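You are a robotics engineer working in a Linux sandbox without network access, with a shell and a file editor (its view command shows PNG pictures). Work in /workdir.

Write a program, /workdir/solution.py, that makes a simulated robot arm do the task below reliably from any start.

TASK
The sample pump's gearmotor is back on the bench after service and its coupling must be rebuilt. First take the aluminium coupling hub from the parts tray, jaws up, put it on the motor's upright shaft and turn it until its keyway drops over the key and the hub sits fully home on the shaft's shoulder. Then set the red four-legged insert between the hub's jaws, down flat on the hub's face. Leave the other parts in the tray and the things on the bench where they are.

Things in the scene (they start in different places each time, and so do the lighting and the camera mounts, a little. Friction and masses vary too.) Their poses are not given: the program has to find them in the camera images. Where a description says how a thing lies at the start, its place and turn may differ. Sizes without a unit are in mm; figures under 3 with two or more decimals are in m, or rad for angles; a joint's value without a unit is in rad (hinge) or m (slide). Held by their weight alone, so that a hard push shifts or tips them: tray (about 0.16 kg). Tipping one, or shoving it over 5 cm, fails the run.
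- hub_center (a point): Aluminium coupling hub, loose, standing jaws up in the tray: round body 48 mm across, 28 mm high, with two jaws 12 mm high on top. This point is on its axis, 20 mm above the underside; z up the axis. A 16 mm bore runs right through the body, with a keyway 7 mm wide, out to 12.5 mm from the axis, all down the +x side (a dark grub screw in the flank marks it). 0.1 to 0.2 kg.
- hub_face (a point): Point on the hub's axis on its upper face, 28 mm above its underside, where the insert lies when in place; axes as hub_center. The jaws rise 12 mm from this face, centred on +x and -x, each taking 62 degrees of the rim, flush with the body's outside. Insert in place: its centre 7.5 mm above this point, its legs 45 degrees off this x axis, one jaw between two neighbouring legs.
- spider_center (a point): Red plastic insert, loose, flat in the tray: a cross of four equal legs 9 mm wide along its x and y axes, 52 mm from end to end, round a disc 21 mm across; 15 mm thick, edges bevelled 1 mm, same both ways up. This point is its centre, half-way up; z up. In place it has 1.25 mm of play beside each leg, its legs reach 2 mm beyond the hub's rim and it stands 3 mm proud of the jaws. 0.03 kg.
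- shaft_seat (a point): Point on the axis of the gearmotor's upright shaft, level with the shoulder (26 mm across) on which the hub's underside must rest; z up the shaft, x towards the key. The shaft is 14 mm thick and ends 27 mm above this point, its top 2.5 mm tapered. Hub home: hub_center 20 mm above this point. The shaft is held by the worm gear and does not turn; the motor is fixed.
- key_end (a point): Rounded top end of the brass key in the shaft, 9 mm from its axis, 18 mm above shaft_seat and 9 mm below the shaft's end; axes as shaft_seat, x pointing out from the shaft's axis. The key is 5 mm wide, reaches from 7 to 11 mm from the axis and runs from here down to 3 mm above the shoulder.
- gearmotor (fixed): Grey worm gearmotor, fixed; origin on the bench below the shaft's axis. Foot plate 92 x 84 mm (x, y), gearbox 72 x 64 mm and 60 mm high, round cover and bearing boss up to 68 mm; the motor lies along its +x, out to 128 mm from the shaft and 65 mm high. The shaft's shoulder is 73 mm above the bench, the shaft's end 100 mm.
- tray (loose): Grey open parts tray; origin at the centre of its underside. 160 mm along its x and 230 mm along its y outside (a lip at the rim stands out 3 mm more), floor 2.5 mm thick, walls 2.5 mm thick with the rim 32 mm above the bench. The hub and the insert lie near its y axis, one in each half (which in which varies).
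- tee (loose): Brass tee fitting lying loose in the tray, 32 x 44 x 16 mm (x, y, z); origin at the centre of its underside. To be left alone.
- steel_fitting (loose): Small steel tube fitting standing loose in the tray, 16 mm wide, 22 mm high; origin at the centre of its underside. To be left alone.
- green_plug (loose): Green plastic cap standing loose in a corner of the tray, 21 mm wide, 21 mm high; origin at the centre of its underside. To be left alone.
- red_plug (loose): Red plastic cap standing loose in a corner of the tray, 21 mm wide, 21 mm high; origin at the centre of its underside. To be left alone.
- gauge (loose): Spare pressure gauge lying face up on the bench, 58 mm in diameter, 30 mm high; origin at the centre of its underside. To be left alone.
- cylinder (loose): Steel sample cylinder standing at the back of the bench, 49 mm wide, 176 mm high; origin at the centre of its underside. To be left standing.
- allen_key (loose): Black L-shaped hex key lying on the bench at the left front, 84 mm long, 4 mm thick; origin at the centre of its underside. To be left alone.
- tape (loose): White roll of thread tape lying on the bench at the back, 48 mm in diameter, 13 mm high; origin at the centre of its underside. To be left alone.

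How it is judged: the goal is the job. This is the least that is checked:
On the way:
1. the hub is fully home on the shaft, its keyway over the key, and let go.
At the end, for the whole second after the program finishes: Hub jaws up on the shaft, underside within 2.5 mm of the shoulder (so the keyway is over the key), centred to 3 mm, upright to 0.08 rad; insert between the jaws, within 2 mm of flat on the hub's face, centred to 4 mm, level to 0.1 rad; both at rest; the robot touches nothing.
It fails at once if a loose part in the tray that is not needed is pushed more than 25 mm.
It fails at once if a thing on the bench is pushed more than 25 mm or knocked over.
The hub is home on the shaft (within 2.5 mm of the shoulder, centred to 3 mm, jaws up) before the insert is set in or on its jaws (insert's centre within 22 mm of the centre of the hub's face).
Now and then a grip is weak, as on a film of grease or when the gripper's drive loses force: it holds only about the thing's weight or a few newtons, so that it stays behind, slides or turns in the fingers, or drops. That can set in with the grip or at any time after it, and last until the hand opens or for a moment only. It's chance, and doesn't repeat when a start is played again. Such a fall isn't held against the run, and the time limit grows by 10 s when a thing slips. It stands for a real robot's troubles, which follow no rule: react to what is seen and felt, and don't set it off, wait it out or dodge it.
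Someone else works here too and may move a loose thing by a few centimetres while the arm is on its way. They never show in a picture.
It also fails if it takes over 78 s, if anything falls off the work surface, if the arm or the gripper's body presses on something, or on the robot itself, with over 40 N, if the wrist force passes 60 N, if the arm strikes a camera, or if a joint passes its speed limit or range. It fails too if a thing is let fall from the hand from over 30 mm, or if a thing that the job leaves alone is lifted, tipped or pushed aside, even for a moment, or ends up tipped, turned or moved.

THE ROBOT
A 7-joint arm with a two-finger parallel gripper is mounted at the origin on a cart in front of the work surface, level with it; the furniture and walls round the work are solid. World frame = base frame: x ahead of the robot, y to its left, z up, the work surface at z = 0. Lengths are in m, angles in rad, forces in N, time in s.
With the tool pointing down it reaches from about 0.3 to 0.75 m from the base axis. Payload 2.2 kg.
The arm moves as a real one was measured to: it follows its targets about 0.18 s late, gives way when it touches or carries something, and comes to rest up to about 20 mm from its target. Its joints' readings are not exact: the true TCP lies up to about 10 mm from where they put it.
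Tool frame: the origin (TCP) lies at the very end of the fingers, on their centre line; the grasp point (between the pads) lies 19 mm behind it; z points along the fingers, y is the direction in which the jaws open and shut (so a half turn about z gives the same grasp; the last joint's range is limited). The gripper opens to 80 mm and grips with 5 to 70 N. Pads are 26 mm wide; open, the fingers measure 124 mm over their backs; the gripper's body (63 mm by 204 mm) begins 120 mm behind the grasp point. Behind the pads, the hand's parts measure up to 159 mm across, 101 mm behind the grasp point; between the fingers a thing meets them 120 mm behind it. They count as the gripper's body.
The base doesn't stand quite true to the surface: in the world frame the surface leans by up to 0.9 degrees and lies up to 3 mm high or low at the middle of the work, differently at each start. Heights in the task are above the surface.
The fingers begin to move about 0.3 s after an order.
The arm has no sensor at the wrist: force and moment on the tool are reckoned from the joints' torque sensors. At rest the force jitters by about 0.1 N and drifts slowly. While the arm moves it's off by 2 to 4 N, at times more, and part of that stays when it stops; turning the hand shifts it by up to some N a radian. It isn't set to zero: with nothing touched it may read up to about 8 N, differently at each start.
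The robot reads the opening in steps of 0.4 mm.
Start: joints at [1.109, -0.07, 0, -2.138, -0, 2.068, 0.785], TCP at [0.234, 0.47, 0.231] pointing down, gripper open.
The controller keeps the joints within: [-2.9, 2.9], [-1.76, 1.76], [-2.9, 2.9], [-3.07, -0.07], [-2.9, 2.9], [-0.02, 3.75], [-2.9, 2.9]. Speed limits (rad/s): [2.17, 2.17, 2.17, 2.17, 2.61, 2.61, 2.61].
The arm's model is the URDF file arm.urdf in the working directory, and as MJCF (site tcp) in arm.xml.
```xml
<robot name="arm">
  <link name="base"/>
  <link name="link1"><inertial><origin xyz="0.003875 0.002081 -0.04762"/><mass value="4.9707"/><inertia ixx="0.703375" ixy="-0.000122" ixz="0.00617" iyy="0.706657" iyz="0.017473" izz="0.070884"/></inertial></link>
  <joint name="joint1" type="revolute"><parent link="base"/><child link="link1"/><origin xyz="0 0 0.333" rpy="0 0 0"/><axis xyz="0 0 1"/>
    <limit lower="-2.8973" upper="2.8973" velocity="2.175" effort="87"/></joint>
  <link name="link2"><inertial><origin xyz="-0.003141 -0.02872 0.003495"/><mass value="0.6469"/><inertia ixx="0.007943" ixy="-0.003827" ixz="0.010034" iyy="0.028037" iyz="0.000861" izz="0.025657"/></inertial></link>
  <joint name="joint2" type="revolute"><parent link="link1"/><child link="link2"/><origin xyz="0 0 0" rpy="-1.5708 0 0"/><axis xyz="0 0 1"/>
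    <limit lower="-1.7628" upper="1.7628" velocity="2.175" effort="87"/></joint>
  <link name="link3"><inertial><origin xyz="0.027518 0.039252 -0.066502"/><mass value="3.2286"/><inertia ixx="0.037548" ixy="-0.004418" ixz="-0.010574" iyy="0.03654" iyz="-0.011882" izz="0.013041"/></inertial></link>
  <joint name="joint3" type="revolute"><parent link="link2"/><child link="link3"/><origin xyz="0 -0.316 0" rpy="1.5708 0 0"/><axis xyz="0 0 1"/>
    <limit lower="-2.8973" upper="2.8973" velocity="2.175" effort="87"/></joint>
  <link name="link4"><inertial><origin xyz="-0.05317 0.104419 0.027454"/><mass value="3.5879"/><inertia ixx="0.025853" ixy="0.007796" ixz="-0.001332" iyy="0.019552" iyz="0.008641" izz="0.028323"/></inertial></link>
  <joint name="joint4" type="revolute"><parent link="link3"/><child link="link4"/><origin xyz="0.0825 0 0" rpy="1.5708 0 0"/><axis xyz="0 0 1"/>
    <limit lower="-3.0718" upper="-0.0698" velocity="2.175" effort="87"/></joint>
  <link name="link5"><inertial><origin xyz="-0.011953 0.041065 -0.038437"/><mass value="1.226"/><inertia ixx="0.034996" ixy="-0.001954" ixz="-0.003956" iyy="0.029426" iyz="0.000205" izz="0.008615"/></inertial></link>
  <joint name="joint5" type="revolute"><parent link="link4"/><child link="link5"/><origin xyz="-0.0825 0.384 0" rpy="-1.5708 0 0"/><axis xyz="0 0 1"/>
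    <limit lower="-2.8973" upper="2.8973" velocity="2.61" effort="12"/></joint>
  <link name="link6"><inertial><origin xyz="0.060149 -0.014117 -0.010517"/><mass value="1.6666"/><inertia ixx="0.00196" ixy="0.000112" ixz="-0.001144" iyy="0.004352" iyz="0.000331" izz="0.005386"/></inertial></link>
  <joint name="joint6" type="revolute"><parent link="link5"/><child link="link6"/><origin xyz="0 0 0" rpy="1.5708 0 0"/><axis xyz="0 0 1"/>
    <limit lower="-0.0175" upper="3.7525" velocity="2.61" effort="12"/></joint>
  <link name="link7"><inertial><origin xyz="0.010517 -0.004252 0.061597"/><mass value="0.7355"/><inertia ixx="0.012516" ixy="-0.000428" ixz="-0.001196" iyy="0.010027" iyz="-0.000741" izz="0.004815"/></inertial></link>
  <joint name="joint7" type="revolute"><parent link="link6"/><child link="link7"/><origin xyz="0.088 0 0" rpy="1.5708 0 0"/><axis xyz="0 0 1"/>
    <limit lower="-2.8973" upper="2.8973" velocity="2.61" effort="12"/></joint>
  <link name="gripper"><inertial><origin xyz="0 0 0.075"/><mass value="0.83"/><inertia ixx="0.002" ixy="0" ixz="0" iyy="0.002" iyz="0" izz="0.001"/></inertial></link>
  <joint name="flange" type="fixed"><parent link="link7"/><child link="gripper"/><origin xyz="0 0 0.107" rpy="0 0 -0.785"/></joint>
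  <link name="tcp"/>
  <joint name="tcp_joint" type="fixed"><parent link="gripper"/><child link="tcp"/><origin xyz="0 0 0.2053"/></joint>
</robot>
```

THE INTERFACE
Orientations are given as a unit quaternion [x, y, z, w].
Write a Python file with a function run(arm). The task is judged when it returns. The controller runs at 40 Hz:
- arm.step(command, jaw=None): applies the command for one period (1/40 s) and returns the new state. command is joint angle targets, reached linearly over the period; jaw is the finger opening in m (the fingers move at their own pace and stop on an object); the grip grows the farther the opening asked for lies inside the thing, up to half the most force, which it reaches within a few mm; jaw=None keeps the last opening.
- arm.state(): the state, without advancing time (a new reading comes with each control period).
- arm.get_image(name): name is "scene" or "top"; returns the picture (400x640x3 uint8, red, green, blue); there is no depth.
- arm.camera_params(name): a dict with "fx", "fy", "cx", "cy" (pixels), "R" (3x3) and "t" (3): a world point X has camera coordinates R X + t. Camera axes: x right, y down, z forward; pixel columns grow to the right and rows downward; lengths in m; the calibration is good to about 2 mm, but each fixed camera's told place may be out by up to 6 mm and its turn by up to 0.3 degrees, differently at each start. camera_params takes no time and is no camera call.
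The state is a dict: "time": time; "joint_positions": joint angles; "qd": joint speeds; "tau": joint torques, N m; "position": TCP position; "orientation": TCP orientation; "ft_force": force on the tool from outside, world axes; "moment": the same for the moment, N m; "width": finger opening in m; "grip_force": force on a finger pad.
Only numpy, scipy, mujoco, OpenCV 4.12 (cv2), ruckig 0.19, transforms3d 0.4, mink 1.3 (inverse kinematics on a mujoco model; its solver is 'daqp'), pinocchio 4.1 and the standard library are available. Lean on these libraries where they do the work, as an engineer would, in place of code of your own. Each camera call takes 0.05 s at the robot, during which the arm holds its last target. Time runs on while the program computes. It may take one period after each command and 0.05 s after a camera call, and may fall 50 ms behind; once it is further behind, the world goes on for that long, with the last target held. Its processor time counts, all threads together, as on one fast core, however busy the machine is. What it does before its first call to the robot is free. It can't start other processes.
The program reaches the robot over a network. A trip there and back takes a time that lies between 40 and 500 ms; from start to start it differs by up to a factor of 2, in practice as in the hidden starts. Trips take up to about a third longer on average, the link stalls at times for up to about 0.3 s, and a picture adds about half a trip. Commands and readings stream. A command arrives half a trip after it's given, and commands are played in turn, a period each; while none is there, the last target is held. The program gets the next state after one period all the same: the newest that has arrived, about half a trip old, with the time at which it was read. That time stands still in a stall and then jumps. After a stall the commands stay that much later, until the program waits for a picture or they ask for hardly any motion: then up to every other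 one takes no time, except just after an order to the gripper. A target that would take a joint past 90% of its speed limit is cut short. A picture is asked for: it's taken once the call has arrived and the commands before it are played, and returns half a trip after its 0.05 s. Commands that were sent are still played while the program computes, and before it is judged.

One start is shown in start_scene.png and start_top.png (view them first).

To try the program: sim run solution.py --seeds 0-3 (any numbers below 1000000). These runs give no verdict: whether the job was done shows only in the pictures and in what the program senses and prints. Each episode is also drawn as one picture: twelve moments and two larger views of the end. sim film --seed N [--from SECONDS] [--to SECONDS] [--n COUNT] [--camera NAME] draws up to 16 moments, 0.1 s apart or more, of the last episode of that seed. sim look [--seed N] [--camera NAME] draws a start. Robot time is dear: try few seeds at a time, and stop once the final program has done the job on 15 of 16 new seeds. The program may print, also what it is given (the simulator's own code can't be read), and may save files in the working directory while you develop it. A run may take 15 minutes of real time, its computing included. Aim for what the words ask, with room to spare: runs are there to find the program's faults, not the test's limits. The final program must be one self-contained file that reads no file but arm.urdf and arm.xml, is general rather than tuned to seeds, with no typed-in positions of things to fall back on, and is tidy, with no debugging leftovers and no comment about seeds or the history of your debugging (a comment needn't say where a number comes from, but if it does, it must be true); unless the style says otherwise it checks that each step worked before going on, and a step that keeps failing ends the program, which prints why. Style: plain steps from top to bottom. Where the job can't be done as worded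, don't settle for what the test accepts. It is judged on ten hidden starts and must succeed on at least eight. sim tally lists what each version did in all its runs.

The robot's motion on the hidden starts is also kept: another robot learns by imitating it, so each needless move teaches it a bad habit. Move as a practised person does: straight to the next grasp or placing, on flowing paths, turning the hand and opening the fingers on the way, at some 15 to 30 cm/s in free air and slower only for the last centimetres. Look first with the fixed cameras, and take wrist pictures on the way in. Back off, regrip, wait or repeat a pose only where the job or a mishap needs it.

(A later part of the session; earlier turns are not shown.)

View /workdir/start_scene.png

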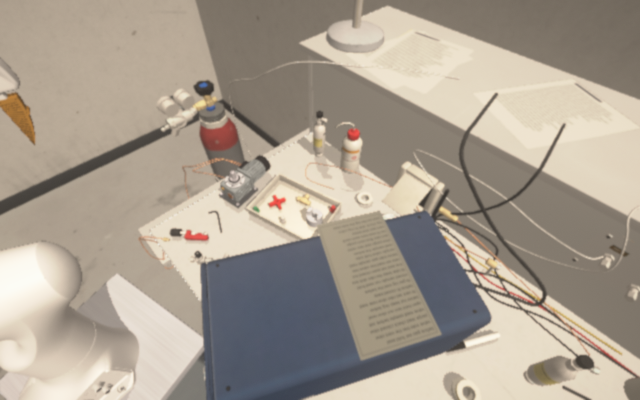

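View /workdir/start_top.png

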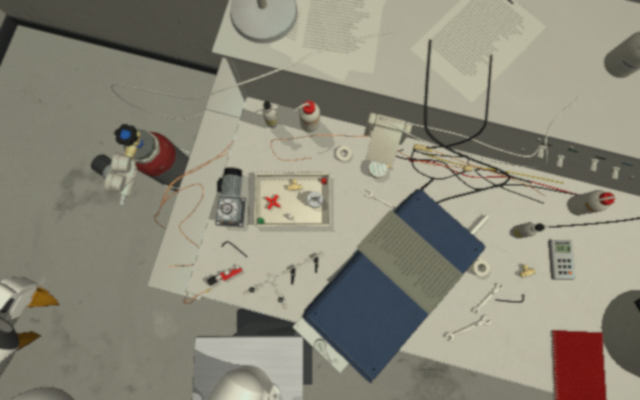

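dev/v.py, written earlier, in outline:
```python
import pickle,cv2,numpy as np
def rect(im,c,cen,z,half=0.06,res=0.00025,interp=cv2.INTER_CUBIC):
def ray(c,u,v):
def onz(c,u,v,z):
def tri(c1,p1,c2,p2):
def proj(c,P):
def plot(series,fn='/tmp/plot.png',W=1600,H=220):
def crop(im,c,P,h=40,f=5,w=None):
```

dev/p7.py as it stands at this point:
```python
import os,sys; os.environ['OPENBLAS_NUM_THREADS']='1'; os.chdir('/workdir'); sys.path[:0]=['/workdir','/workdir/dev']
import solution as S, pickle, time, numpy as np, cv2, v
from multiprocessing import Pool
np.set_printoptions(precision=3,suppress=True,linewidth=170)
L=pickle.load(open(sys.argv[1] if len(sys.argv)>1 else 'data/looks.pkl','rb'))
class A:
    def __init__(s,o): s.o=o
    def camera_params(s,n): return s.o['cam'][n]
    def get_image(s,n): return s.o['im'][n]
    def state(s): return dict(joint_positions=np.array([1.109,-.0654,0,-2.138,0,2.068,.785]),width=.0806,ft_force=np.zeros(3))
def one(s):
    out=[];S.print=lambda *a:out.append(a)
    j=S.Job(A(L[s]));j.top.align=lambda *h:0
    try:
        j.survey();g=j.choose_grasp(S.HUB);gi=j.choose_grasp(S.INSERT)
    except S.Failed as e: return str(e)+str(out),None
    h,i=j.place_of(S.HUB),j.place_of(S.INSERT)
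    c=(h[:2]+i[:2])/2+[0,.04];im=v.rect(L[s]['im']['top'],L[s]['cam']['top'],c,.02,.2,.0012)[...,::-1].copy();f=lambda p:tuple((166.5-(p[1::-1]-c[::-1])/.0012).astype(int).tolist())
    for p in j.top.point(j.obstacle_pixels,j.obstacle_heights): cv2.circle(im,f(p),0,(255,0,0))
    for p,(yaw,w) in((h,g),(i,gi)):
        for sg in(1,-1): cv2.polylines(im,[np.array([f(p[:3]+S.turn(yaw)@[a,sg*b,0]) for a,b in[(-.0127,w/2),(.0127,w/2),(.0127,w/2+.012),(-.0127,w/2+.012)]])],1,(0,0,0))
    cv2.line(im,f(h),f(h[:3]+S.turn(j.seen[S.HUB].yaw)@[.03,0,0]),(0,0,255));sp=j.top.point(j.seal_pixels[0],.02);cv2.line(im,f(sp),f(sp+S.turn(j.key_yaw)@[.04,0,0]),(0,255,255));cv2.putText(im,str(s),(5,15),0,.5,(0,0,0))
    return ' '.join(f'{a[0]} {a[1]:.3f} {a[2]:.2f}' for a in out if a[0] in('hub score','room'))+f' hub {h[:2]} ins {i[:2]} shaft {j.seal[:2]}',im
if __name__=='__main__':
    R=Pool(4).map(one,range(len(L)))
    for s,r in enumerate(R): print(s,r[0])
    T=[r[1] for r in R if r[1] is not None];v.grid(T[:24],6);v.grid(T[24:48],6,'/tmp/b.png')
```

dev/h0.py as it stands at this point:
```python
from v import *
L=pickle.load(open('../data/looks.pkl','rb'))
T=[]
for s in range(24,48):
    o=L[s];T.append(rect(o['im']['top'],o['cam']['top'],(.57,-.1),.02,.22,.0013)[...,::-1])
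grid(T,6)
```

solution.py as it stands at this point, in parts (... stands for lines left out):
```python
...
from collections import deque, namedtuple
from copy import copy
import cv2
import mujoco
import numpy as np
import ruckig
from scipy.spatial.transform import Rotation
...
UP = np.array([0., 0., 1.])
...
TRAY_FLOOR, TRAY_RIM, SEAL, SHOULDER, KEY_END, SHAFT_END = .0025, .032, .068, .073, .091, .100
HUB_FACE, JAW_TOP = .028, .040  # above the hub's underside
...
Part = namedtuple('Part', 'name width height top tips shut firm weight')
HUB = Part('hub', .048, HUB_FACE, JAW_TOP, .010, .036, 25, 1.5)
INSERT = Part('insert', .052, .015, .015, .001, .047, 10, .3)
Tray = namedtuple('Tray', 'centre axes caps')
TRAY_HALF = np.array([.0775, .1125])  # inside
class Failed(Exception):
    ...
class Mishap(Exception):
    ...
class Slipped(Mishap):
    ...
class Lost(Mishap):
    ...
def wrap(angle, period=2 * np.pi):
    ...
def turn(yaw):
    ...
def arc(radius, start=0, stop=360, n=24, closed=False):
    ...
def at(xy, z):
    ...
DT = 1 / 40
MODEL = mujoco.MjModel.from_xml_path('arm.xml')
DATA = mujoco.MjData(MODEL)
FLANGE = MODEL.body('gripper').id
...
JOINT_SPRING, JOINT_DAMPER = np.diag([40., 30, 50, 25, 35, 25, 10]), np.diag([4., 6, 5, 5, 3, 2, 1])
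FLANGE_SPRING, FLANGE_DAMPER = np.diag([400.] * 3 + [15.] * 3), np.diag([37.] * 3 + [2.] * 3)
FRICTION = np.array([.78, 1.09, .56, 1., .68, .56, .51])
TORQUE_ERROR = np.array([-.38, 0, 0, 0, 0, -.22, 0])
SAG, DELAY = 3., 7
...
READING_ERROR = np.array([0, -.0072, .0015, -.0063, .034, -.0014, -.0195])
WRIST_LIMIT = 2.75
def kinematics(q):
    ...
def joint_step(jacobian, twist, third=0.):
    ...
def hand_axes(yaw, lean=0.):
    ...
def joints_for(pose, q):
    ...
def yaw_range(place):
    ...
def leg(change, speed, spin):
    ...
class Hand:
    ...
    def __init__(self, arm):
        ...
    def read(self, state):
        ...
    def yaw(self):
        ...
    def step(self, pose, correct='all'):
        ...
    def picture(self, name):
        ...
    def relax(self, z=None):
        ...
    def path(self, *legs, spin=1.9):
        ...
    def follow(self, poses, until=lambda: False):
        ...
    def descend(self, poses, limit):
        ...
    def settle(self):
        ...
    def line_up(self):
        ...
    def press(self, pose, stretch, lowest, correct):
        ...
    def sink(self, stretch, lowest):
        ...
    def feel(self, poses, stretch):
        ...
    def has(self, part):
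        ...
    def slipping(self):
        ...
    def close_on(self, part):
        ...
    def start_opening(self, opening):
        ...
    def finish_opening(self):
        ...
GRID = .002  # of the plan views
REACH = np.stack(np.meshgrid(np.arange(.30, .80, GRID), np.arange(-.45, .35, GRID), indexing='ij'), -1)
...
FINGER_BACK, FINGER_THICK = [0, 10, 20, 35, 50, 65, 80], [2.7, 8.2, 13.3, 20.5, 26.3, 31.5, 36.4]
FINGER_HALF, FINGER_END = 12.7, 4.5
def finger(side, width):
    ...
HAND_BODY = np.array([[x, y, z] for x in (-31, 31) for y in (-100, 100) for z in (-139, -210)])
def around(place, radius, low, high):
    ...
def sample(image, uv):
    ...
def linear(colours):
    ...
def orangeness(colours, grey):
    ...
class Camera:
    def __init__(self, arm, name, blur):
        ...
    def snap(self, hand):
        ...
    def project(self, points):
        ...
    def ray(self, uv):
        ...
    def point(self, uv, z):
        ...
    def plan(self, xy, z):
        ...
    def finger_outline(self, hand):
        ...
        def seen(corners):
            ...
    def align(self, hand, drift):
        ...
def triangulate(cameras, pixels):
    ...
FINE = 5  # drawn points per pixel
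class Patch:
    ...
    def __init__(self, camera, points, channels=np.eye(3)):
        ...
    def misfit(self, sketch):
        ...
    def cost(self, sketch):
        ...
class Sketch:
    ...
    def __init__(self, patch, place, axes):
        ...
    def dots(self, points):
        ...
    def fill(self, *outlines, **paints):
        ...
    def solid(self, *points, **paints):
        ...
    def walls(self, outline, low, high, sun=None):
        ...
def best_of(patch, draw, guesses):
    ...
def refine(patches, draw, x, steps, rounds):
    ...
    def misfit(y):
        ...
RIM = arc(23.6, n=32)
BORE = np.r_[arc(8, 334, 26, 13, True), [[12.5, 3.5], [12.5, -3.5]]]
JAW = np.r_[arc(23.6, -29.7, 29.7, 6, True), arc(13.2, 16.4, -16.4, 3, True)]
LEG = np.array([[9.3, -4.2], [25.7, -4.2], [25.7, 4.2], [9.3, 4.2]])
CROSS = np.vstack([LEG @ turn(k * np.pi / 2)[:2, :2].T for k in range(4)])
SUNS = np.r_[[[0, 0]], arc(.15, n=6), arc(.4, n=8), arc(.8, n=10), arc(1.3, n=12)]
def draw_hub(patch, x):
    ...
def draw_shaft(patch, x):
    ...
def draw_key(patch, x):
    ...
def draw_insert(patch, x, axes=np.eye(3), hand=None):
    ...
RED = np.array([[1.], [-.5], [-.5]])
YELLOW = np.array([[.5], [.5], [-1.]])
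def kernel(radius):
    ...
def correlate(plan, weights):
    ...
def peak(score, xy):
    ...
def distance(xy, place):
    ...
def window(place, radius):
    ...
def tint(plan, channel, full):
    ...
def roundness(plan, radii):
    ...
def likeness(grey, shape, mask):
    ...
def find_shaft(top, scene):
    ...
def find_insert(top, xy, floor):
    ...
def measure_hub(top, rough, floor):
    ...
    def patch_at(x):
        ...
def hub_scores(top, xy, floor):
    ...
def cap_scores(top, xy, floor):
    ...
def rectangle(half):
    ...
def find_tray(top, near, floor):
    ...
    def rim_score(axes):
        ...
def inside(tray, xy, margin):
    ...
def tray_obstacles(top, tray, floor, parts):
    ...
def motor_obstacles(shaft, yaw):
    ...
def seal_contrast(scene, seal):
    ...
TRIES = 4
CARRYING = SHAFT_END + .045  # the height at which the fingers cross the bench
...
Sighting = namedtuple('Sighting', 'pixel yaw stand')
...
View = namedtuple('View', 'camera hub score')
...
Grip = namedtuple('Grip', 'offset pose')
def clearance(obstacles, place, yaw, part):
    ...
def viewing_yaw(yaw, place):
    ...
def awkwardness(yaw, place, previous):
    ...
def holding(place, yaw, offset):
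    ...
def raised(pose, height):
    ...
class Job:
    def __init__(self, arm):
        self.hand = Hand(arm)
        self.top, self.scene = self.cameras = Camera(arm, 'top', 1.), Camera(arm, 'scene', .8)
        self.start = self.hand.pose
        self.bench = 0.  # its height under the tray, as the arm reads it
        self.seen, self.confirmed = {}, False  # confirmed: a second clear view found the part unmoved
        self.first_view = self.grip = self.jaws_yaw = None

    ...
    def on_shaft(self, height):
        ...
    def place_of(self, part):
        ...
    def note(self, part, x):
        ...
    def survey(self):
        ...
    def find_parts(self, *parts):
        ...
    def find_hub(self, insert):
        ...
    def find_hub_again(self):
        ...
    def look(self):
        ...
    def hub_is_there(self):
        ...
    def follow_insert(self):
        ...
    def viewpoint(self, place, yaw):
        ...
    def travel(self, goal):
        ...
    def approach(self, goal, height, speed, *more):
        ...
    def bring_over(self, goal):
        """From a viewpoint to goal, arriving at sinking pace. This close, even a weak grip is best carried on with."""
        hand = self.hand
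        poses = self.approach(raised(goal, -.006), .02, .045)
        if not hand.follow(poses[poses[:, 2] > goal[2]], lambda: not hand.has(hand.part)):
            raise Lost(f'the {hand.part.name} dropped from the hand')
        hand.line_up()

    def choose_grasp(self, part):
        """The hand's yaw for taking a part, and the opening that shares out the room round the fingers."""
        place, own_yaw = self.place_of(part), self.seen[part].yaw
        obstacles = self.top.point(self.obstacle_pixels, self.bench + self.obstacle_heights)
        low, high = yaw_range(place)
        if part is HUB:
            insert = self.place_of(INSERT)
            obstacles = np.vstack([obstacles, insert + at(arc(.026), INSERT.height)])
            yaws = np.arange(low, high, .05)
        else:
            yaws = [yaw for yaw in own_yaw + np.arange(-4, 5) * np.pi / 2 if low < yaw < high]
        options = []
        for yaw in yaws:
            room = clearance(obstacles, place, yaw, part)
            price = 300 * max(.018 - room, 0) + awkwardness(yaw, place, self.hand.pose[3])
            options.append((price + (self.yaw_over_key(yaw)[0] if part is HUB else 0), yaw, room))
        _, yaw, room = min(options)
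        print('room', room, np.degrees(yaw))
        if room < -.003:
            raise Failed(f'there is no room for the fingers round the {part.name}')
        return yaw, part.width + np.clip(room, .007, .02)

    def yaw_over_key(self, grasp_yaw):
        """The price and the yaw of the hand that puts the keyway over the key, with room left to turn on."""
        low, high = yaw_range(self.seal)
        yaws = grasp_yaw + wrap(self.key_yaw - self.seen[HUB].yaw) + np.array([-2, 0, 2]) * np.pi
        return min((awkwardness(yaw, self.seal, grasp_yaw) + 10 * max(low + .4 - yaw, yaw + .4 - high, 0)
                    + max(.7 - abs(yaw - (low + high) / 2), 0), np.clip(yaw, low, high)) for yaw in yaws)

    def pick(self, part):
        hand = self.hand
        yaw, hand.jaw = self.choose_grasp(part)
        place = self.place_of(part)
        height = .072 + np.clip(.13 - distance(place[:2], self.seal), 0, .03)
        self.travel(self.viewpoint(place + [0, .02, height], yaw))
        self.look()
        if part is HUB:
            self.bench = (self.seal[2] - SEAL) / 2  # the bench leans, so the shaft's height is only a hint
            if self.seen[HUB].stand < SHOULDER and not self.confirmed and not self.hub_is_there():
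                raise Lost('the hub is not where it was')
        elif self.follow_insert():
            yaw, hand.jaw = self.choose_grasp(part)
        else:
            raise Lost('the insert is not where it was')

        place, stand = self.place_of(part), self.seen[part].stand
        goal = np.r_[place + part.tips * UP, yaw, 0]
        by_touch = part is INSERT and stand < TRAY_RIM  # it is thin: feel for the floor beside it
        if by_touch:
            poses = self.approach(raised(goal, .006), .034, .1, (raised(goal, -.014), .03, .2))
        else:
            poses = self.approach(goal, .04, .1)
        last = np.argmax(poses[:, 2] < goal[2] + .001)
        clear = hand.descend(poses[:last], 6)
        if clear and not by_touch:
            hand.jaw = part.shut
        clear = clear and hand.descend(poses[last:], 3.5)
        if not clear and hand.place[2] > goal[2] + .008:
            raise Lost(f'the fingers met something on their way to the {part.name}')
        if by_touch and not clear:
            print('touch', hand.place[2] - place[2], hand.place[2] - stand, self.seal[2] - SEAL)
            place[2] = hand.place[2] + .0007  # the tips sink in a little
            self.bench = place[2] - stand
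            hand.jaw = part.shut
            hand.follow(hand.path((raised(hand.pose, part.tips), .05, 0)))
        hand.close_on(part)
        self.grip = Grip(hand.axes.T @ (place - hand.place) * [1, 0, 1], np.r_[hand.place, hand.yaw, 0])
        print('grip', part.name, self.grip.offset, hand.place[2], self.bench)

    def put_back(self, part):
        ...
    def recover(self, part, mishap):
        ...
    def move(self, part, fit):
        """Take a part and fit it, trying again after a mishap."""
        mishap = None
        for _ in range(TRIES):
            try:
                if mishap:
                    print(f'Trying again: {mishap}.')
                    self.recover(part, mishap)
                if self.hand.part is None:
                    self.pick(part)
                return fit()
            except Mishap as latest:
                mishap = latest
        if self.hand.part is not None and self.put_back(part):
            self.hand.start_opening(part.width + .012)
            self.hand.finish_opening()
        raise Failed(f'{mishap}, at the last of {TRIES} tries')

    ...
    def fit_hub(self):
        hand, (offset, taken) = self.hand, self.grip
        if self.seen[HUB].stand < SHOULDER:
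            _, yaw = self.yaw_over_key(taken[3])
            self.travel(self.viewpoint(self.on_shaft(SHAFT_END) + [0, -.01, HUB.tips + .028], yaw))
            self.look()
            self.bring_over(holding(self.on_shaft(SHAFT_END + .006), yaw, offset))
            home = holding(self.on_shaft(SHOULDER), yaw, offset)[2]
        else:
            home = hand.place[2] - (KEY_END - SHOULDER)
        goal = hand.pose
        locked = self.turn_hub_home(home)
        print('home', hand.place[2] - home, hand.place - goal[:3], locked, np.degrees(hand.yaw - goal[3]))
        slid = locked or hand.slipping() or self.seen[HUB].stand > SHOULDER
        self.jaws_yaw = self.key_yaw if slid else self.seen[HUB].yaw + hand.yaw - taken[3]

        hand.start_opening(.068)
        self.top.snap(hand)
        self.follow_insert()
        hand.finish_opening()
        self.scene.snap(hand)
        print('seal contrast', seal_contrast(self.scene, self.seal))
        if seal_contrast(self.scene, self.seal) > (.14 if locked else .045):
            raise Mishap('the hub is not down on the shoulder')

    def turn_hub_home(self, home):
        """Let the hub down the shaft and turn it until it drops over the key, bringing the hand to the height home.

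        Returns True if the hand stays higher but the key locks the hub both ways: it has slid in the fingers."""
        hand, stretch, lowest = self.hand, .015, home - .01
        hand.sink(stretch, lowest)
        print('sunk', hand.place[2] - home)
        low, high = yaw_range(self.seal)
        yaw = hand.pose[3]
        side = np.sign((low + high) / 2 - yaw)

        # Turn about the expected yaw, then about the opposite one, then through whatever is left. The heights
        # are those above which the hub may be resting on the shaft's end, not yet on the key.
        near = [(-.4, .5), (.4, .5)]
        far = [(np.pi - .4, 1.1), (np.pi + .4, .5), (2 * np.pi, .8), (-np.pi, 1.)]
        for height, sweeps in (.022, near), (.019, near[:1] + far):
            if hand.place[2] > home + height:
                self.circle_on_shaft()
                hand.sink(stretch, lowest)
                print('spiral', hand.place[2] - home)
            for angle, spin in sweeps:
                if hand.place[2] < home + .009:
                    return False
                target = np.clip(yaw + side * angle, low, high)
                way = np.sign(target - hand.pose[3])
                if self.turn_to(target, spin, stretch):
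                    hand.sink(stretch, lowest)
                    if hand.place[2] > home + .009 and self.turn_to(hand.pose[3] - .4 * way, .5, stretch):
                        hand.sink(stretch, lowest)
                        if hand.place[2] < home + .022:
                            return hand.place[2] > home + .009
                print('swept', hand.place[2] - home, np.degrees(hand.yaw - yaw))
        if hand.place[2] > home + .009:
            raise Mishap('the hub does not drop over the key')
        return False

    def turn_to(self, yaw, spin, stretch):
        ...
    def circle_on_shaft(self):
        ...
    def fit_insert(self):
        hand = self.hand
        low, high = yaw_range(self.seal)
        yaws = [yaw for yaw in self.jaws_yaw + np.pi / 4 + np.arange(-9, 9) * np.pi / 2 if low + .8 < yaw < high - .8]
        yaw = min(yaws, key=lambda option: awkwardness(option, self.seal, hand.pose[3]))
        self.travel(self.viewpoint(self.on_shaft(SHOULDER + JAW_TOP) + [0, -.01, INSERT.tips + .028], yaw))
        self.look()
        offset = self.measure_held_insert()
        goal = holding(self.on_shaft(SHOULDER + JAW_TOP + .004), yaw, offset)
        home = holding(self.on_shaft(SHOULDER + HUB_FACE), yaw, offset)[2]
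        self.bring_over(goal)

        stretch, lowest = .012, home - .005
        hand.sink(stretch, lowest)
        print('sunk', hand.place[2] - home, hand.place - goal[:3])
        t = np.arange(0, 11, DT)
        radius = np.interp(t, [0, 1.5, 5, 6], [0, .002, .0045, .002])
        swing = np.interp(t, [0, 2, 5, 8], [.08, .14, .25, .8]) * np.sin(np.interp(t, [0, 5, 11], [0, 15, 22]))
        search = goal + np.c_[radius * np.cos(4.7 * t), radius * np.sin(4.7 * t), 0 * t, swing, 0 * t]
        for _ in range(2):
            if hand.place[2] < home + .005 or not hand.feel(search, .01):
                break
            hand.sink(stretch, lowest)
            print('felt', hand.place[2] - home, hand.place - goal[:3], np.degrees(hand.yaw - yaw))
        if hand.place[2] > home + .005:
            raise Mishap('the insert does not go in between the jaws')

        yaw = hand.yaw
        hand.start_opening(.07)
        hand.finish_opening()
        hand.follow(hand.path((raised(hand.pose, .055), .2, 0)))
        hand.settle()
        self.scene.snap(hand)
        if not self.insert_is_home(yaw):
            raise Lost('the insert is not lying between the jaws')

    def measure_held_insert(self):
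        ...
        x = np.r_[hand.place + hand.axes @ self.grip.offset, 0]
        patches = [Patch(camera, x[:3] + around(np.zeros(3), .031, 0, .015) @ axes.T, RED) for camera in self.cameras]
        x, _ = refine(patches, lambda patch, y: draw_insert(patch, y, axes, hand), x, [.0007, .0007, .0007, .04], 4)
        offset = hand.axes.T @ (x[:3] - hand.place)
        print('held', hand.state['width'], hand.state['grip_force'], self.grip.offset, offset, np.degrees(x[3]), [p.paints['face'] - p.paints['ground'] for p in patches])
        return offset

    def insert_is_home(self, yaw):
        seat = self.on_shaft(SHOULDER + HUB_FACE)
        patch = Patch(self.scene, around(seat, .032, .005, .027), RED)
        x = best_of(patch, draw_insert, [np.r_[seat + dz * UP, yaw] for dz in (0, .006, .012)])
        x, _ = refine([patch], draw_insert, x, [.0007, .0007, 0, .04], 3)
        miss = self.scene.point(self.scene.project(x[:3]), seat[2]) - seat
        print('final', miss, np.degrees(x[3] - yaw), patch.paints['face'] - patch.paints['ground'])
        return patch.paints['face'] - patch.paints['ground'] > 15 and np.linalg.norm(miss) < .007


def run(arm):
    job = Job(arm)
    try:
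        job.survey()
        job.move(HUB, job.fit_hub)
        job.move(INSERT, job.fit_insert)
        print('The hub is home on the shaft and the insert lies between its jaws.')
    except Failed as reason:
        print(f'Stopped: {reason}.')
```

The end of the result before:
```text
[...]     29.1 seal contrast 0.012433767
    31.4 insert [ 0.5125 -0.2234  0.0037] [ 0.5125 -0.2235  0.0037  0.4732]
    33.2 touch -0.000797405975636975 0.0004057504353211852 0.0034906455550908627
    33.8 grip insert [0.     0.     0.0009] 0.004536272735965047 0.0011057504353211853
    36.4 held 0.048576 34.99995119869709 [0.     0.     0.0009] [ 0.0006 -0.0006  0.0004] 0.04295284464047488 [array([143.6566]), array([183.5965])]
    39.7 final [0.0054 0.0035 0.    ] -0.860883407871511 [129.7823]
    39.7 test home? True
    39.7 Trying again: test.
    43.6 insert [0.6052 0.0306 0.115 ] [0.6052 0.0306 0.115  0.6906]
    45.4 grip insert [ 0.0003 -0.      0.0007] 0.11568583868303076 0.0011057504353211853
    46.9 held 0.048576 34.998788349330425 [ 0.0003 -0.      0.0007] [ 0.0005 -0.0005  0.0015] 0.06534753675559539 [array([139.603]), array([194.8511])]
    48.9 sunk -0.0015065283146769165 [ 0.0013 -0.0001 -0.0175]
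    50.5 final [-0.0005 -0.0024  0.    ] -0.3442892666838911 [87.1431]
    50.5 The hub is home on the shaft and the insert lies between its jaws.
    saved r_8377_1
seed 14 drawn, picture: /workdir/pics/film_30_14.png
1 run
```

```bash
cd /workdir && python - <<'E'
s=open('solution.py').read()
def rep(a,b,n=1):
    global s
    assert s.count(a)==n,(s.count(a),a)
    s=s.replace(a,b)
rep("(.019, near[:1] + far):","(.019, far):")
a=s.index("    def choose_grasp(");b=s.index("    def yaw_over_key")
s=s[:a]+'''    def choose_grasp(self, part):
        """The hand's pose for taking a part, and the opening that shares out the room round the fingers."""
        place, own_yaw = self.place_of(part), self.seen[part].yaw
        obstacles = self.top.point(self.obstacle_pixels, self.bench + self.obstacle_heights)
        low, high = yaw_range(place)
        if part is HUB:
            obstacles = np.vstack([obstacles, self.place_of(INSERT) + at(arc(INSERT.width / 2), INSERT.height)])
            grasps = [(yaw, 0, self.yaw_over_key(yaw)[0]) for yaw in np.arange(low, high, .05)]
        else:  # across two opposite legs, which need not be in the middle of the pads
            grasps = [(yaw, aside, 150 * abs(aside)) for yaw in own_yaw + np.arange(-4, 5) * np.pi / 2
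                      for aside in (-.006, 0, .006) if low < yaw < high]
        options = []
        for yaw, aside, price in grasps:
            centre = place + aside * turn(yaw)[:, 0]
            room = clearance(obstacles, centre, yaw, part)
            price += 300 * max(.018 - room, 0) + awkwardness(yaw, place, self.hand.pose[3])
            options.append((price, room, np.r_[centre + part.tips * UP, yaw, 0]))
        _, room, pose = min(options, key=lambda option: option[0])
        print('room', room, np.degrees(pose[3]), 1e3 * distance(pose[:2], place))
        if room < -.003:
            raise Failed(f'there is no room for the fingers round the {part.name}')
        return pose, part.width + np.clip(room, .007, .02)

'''+s[b:]
a=s.index("    def pick(self");b=s.index("        by_touch =")
s=s[:a]+'''    def pick(self, part):
        hand = self.hand
        goal, hand.jaw = self.choose_grasp(part)
        height = .066 + np.clip(.13 - distance(goal[:2], self.seal), 0, .03)
        self.travel(self.viewpoint(goal[:3] + [0, .02, height], goal[3]))
        self.look()
        if part is HUB:
            self.bench = (self.seal[2] - SEAL) / 2  # the bench leans, so the shaft's height is only a hint
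            if self.seen[HUB].stand < SHOULDER and not self.confirmed and not self.hub_is_there():
                raise Lost('the hub is not where it was')
            goal[:3] = self.place_of(HUB) + HUB.tips * UP
        elif self.follow_insert():
            goal, hand.jaw = self.choose_grasp(part)
        else:
            raise Lost('the insert is not where it was')

        place, stand = self.place_of(part), self.seen[part].stand
'''+s[b:]
rep("height = .066 + np.clip","height = .072 - part.tips + np.clip")
rep("""                    self.recover(part, mishap)
""","""                    self.recover(part, mishap)
                    if self.hand.part is None and self.seen[part].stand > SHOULDER and self.is_fitted(part):
                        return
""")
rep("""        self.scene.snap(hand)
        print('seal contrast', seal_contrast(self.scene, self.seal))
        if seal_contrast(self.scene, self.seal) > (.14 if locked else .045):
""","""        if not self.is_fitted(HUB):
""")
rep("""        slid = locked or hand.slipping() or self.seen[HUB].stand > SHOULDER
        self.jaws_yaw = self.key_yaw if slid else self.seen[HUB].yaw + hand.yaw - taken[3]
""","""        if not locked and not hand.slipping() and self.seen[HUB].stand < SHOULDER:
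            self.key_yaw = self.seen[HUB].yaw + hand.yaw - taken[3]  # surer than the glimpse of the key
""")
rep("self.jaws_yaw + np.pi / 4","self.key_yaw + np.pi / 4")
rep("self.first_view = self.grip = self.jaws_yaw = None","self.first_view = self.grip = None")
rep("""        yaw = hand.yaw
        hand.start_opening(.07)""","""        hand.start_opening(.07)""")
rep("""        self.scene.snap(hand)
        if not self.insert_is_home(yaw):
""","""        if not self.is_fitted(INSERT):
""")
a=s.index("    def insert_is_home(");b=s.index("\ndef run(arm)")
s=s[:a]+s[b:]
rep('''    # Moves
''','''    def is_fitted(self, part):
        """Whether a fresh scene picture shows the part down in its place."""
        scene, seat = self.scene, self.on_shaft(SHOULDER + HUB_FACE)
        scene.snap(self.hand)
        if part is HUB:
            print('seal contrast', seal_contrast(scene, self.seal))
            return seal_contrast(scene, self.seal) < .045
        patch = Patch(scene, around(seat, .032, .005, .027), RED)
        x = best_of(patch, draw_insert, [np.r_[seat + height * UP, yaw] for height in (0, .006, .012)
                                         for yaw in np.radians(np.arange(0, 90, 15))])
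        x, _ = refine([patch], draw_insert, x, [.0007, .0007, 0, .04], 3)
        miss, sight = scene.point(scene.project(x[:3]), seat[2]) - seat, seat - scene.origin
        height = -sight[2] * (miss @ sight) / (sight[:2] @ sight[:2])  # that would make it seem so far beyond the seat
        print('final', miss, height, np.degrees(wrap(x[3] - self.key_yaw - np.pi / 4, np.pi / 2)), patch.paints['face'] - patch.paints['ground'])
        return patch.paints['face'] - patch.paints['ground'] > 15 and height < .0055 and np.linalg.norm(miss) < .007

    # Moves
''')
open('solution.py','w').write(s)
E
cd dev; sed -i 's/for p,(yaw,w) in((h,g),(i,gi)):/for p,yaw,w in((g[0],g[0][3],g[1]),(gi[0],gi[0][3],gi[1])):/' p7.py
python - <<'E'
s=open('p7.py').read()
s=s.replace("""    return ' '.join(""","""    def body(p): return p[:2]+np.array([[a,b] for a in(-.032,.032) for b in(-.102,.102)])@S.turn(p[3])[:2,:2].T
    B=np.r_[body(g[0]),body(gi[0])];k=B[:,0].argmax()
    return f'box {((B-[.23,-.18])@[.682,.731]).min():.3f} xmax {B[k]} '+' '.join(""").replace("{a[2]:.2f}'","{a[2]:.2f} {a[-1]:.0f}'")
open('p7.py','w').write(s)
E
python p7.py | cut -c1-110; python - <<'E'
from v import *
L=pickle.load(open('../data/looks.pkl','rb'))
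grid([cv2.resize(L[s]['im'][n][y:y+150,x:x+200],None,fx=2.5,fy=2.5,interpolation=cv2.INTER_CUBIC)[...,::-1] for s in(0,16,34,15) for n,x,y in(('top',200,80),('scene',220,90))],4)
E
```

View /tmp/a.png

```text
0 box 0.122 xmax [ 0.657 -0.143] hub score 0.776 0.28 0 room 0.019 48.57 0 room 0.020 71.85 0 hub [ 0.536 -0.2
1 box 0.059 xmax [ 0.622 -0.11 ] hub score 0.804 0.32 0 room 0.028 97.93 0 room 0.018 113.53 0 hub [ 0.516 -0.
2 box 0.134 xmax [ 0.694 -0.232] hub score 0.856 0.29 0 room 0.018 72.23 0 room 0.017 99.58 0 hub [ 0.587 -0.2
3 box 0.055 xmax [ 0.628 -0.197] hub score 0.843 0.17 0 room 0.018 63.01 0 room 0.022 132.14 0 hub [ 0.516 -0.
4 box 0.151 xmax [ 0.672 -0.136] hub score 0.738 0.12 0 room 0.031 91.64 0 room 0.014 42.10 0 hub [ 0.569 -0.1
5 box 0.073 xmax [ 0.67  -0.297] hub score 0.851 0.30 0 room 0.024 -89.03 0 room 0.011 136.89 6 hub [ 0.568 -0
6 box 0.129 xmax [ 0.647 -0.155] hub score 0.485 0.33 0 room 0.019 21.24 0 room 0.014 83.86 0 hub [ 0.49  -0.0
7 box 0.128 xmax [ 0.718 -0.217] hub score 0.863 0.35 0 room 0.025 91.98 0 room 0.012 107.48 0 hub [ 0.578 -0.
8 box 0.103 xmax [ 0.68 -0.13] hub score 0.910 0.40 0 room 0.029 89.58 0 room 0.024 64.09 0 hub [ 0.577 -0.161
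9 box 0.081 xmax [ 0.621 -0.193] hub score 0.841 0.18 0 room 0.031 85.29 0 room 0.018 103.05 0 hub [ 0.517 -0.
10 box 0.085 xmax [ 0.663 -0.241] hub score 0.891 0.26 0 room 0.021 33.95 0 room 0.020 43.42 0 hub [ 0.579 -0.
11 box 0.177 xmax [ 0.712 -0.291] hub score 0.789 0.42 0 room 0.027 124.19 0 room 0.011 44.57 6 hub [ 0.594 -0
12 box 0.142 xmax [ 0.635 -0.171] hub score 0.892 0.17 0 room 0.025 90.43 0 room 0.018 105.85 0 hub [ 0.533 -0
13 box 0.084 xmax [ 0.684 -0.237] hub score 0.833 0.16 0 room 0.020 89.07 0 room 0.019 130.09 0 hub [ 0.581 -0
14 box 0.056 xmax [ 0.653 -0.09 ] hub score 0.876 0.17 0 room 0.027 80.09 0 room 0.019 116.53 0 hub [ 0.547 -0
15 box 0.108 xmax [ 0.733 -0.268] hub score 0.663 0.19 0 room 0.018 130.04 0 room 0.019 103.50 0 hub [ 0.594 -
16 box 0.126 xmax [ 0.745 -0.239] hub score 0.745 0.38 0 room 0.019 110.01 0 room 0.018 139.30 0 hub [ 0.639 -
17 box 0.093 xmax [ 0.674 -0.248] hub score 0.880 0.25 0 room 0.021 95.05 0 room 0.017 78.31 0 hub [ 0.561 -0.
18 box 0.155 xmax [ 0.722 -0.208] hub score 0.835 0.29 0 room 0.023 -90.39 0 room 0.015 78.46 0 hub [ 0.596 -0
19 box 0.117 xmax [ 0.654 -0.081] hub score 0.868 0.35 0 room 0.023 76.02 0 room 0.019 64.68 0 hub [ 0.547 -0.
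20 box 0.105 xmax [ 0.642 -0.184] hub score 0.746 0.31 0 room 0.014 -96.20 0 room 0.019 158.76 0 hub [ 0.537 -
21 box 0.085 xmax [ 0.658 -0.217] hub score 0.743 0.14 0 room 0.027 87.20 0 room 0.016 144.41 0 hub [ 0.555 -0
22 box 0.080 xmax [ 0.648 -0.165] hub score 0.873 0.36 0 room 0.035 91.25 0 room 0.017 66.90 0 hub [ 0.545 -0.
23 box 0.177 xmax [ 0.712 -0.24 ] hub score 0.794 0.43 0 room 0.019 57.32 0 room 0.016 119.24 0 hub [ 0.609 -0
24 box 0.149 xmax [ 0.639 -0.151] hub score 0.547 0.19 0 room 0.018 74.62 0 room 0.015 12.27 0 hub [ 0.532 -0.
25 box 0.103 xmax [ 0.715 -0.265] hub score 0.794 0.35 0 room 0.019 87.11 0 room 0.019 101.13 0 hub [ 0.551 -0
26 box 0.083 xmax [ 0.63  -0.185] hub score 0.863 0.20 0 room 0.020 81.84 0 room 0.019 89.98 0 hub [ 0.507 -0.
27 box 0.117 xmax [ 0.688 -0.203] hub score 0.762 0.18 0 room 0.021 108.66 0 room 0.020 106.83 0 hub [ 0.582 -
28 box 0.126 xmax [ 0.618 -0.216] hub score 0.803 0.36 0 room 0.019 61.42 0 room 0.022 124.43 0 hub [ 0.514 -0
29 box 0.059 xmax [ 0.653 -0.271] hub score 0.868 0.18 0 room 0.019 71.24 0 room 0.020 100.00 0 hub [ 0.529 -0
30 box 0.084 xmax [ 0.652 -0.138] hub score 0.790 0.28 0 room 0.029 84.98 0 room 0.017 60.58 0 hub [ 0.531 -0.
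31 box 0.102 xmax [ 0.666 -0.241] hub score 0.888 0.25 0 room 0.020 95.94 0 room 0.016 74.51 6 hub [ 0.521 -0.
32 box 0.102 xmax [ 0.696 -0.21 ] hub score 0.454 0.21 0 room 0.020 83.24 0 room 0.023 119.29 0 hub [ 0.554 -0
33 box 0.076 xmax [ 0.634 -0.199] hub score 0.716 0.39 0 room 0.020 57.73 0 room 0.011 89.78 6 hub [ 0.496 -0.
34 box 0.099 xmax [ 0.711 -0.257] hub score 0.916 0.32 0 room 0.022 84.12 0 room 0.010 83.33 6 hub [ 0.593 -0.
35 box 0.140 xmax [ 0.63  -0.049] hub score 0.888 0.24 0 room 0.020 76.14 0 room 0.019 57.76 0 hub [ 0.523 -0.
36 box 0.079 xmax [ 0.633 -0.255] hub score 0.766 0.27 0 room 0.028 90.81 0 room 0.019 128.70 0 hub [ 0.53  -0
37 box 0.139 xmax [ 0.706 -0.236] hub score 0.839 0.16 0 room 0.031 72.24 0 room 0.015 51.38 0 hub [ 0.599 -0.
38 box 0.110 xmax [ 0.633 -0.277] hub score 0.710 0.24 0 room 0.028 -85.81 0 room 0.015 55.64 6 hub [ 0.519 -0
39 box 0.122 xmax [ 0.673 -0.224] hub score 0.879 0.19 0 room 0.021 42.93 0 room 0.026 44.48 0 hub [ 0.58  -0.
40 box 0.085 xmax [ 0.685 -0.161] hub score 0.848 0.24 0 room 0.031 73.97 0 room 0.022 72.11 0 hub [ 0.554 -0.
41 box 0.091 xmax [ 0.7   -0.232] hub score 0.828 0.20 0 room 0.019 116.80 0 room 0.018 97.17 0 hub [ 0.594 -0
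42 box 0.099 xmax [ 0.682 -0.256] hub score 0.827 0.38 0 room 0.020 72.00 0 room 0.015 75.46 0 hub [ 0.551 -0.
43 box 0.134 xmax [ 0.631 -0.242] hub score 0.912 0.15 0 room 0.018 60.02 0 room 0.015 55.75 0 hub [ 0.482 -0.
44 box 0.128 xmax [ 0.632 -0.28 ] hub score 0.828 0.25 0 room 0.023 49.58 0 room 0.020 97.52 0 hub [ 0.533 -0.
45 box 0.129 xmax [ 0.69  -0.108] hub score 0.784 0.37 0 room 0.029 76.77 0 room 0.014 25.30 0 hub [ 0.583 -0.
46 box 0.110 xmax [ 0.619 -0.17 ] hub score 0.890 0.24 0 room 0.022 99.76 0 room 0.021 158.17 0 hub [ 0.513 -0
47 box 0.152 xmax [ 0.644 -0.164] hub score 0.821 0.32 0 room 0.025 91.25 0 room 0.019 122.75 0 hub [ 0.542 -0
```

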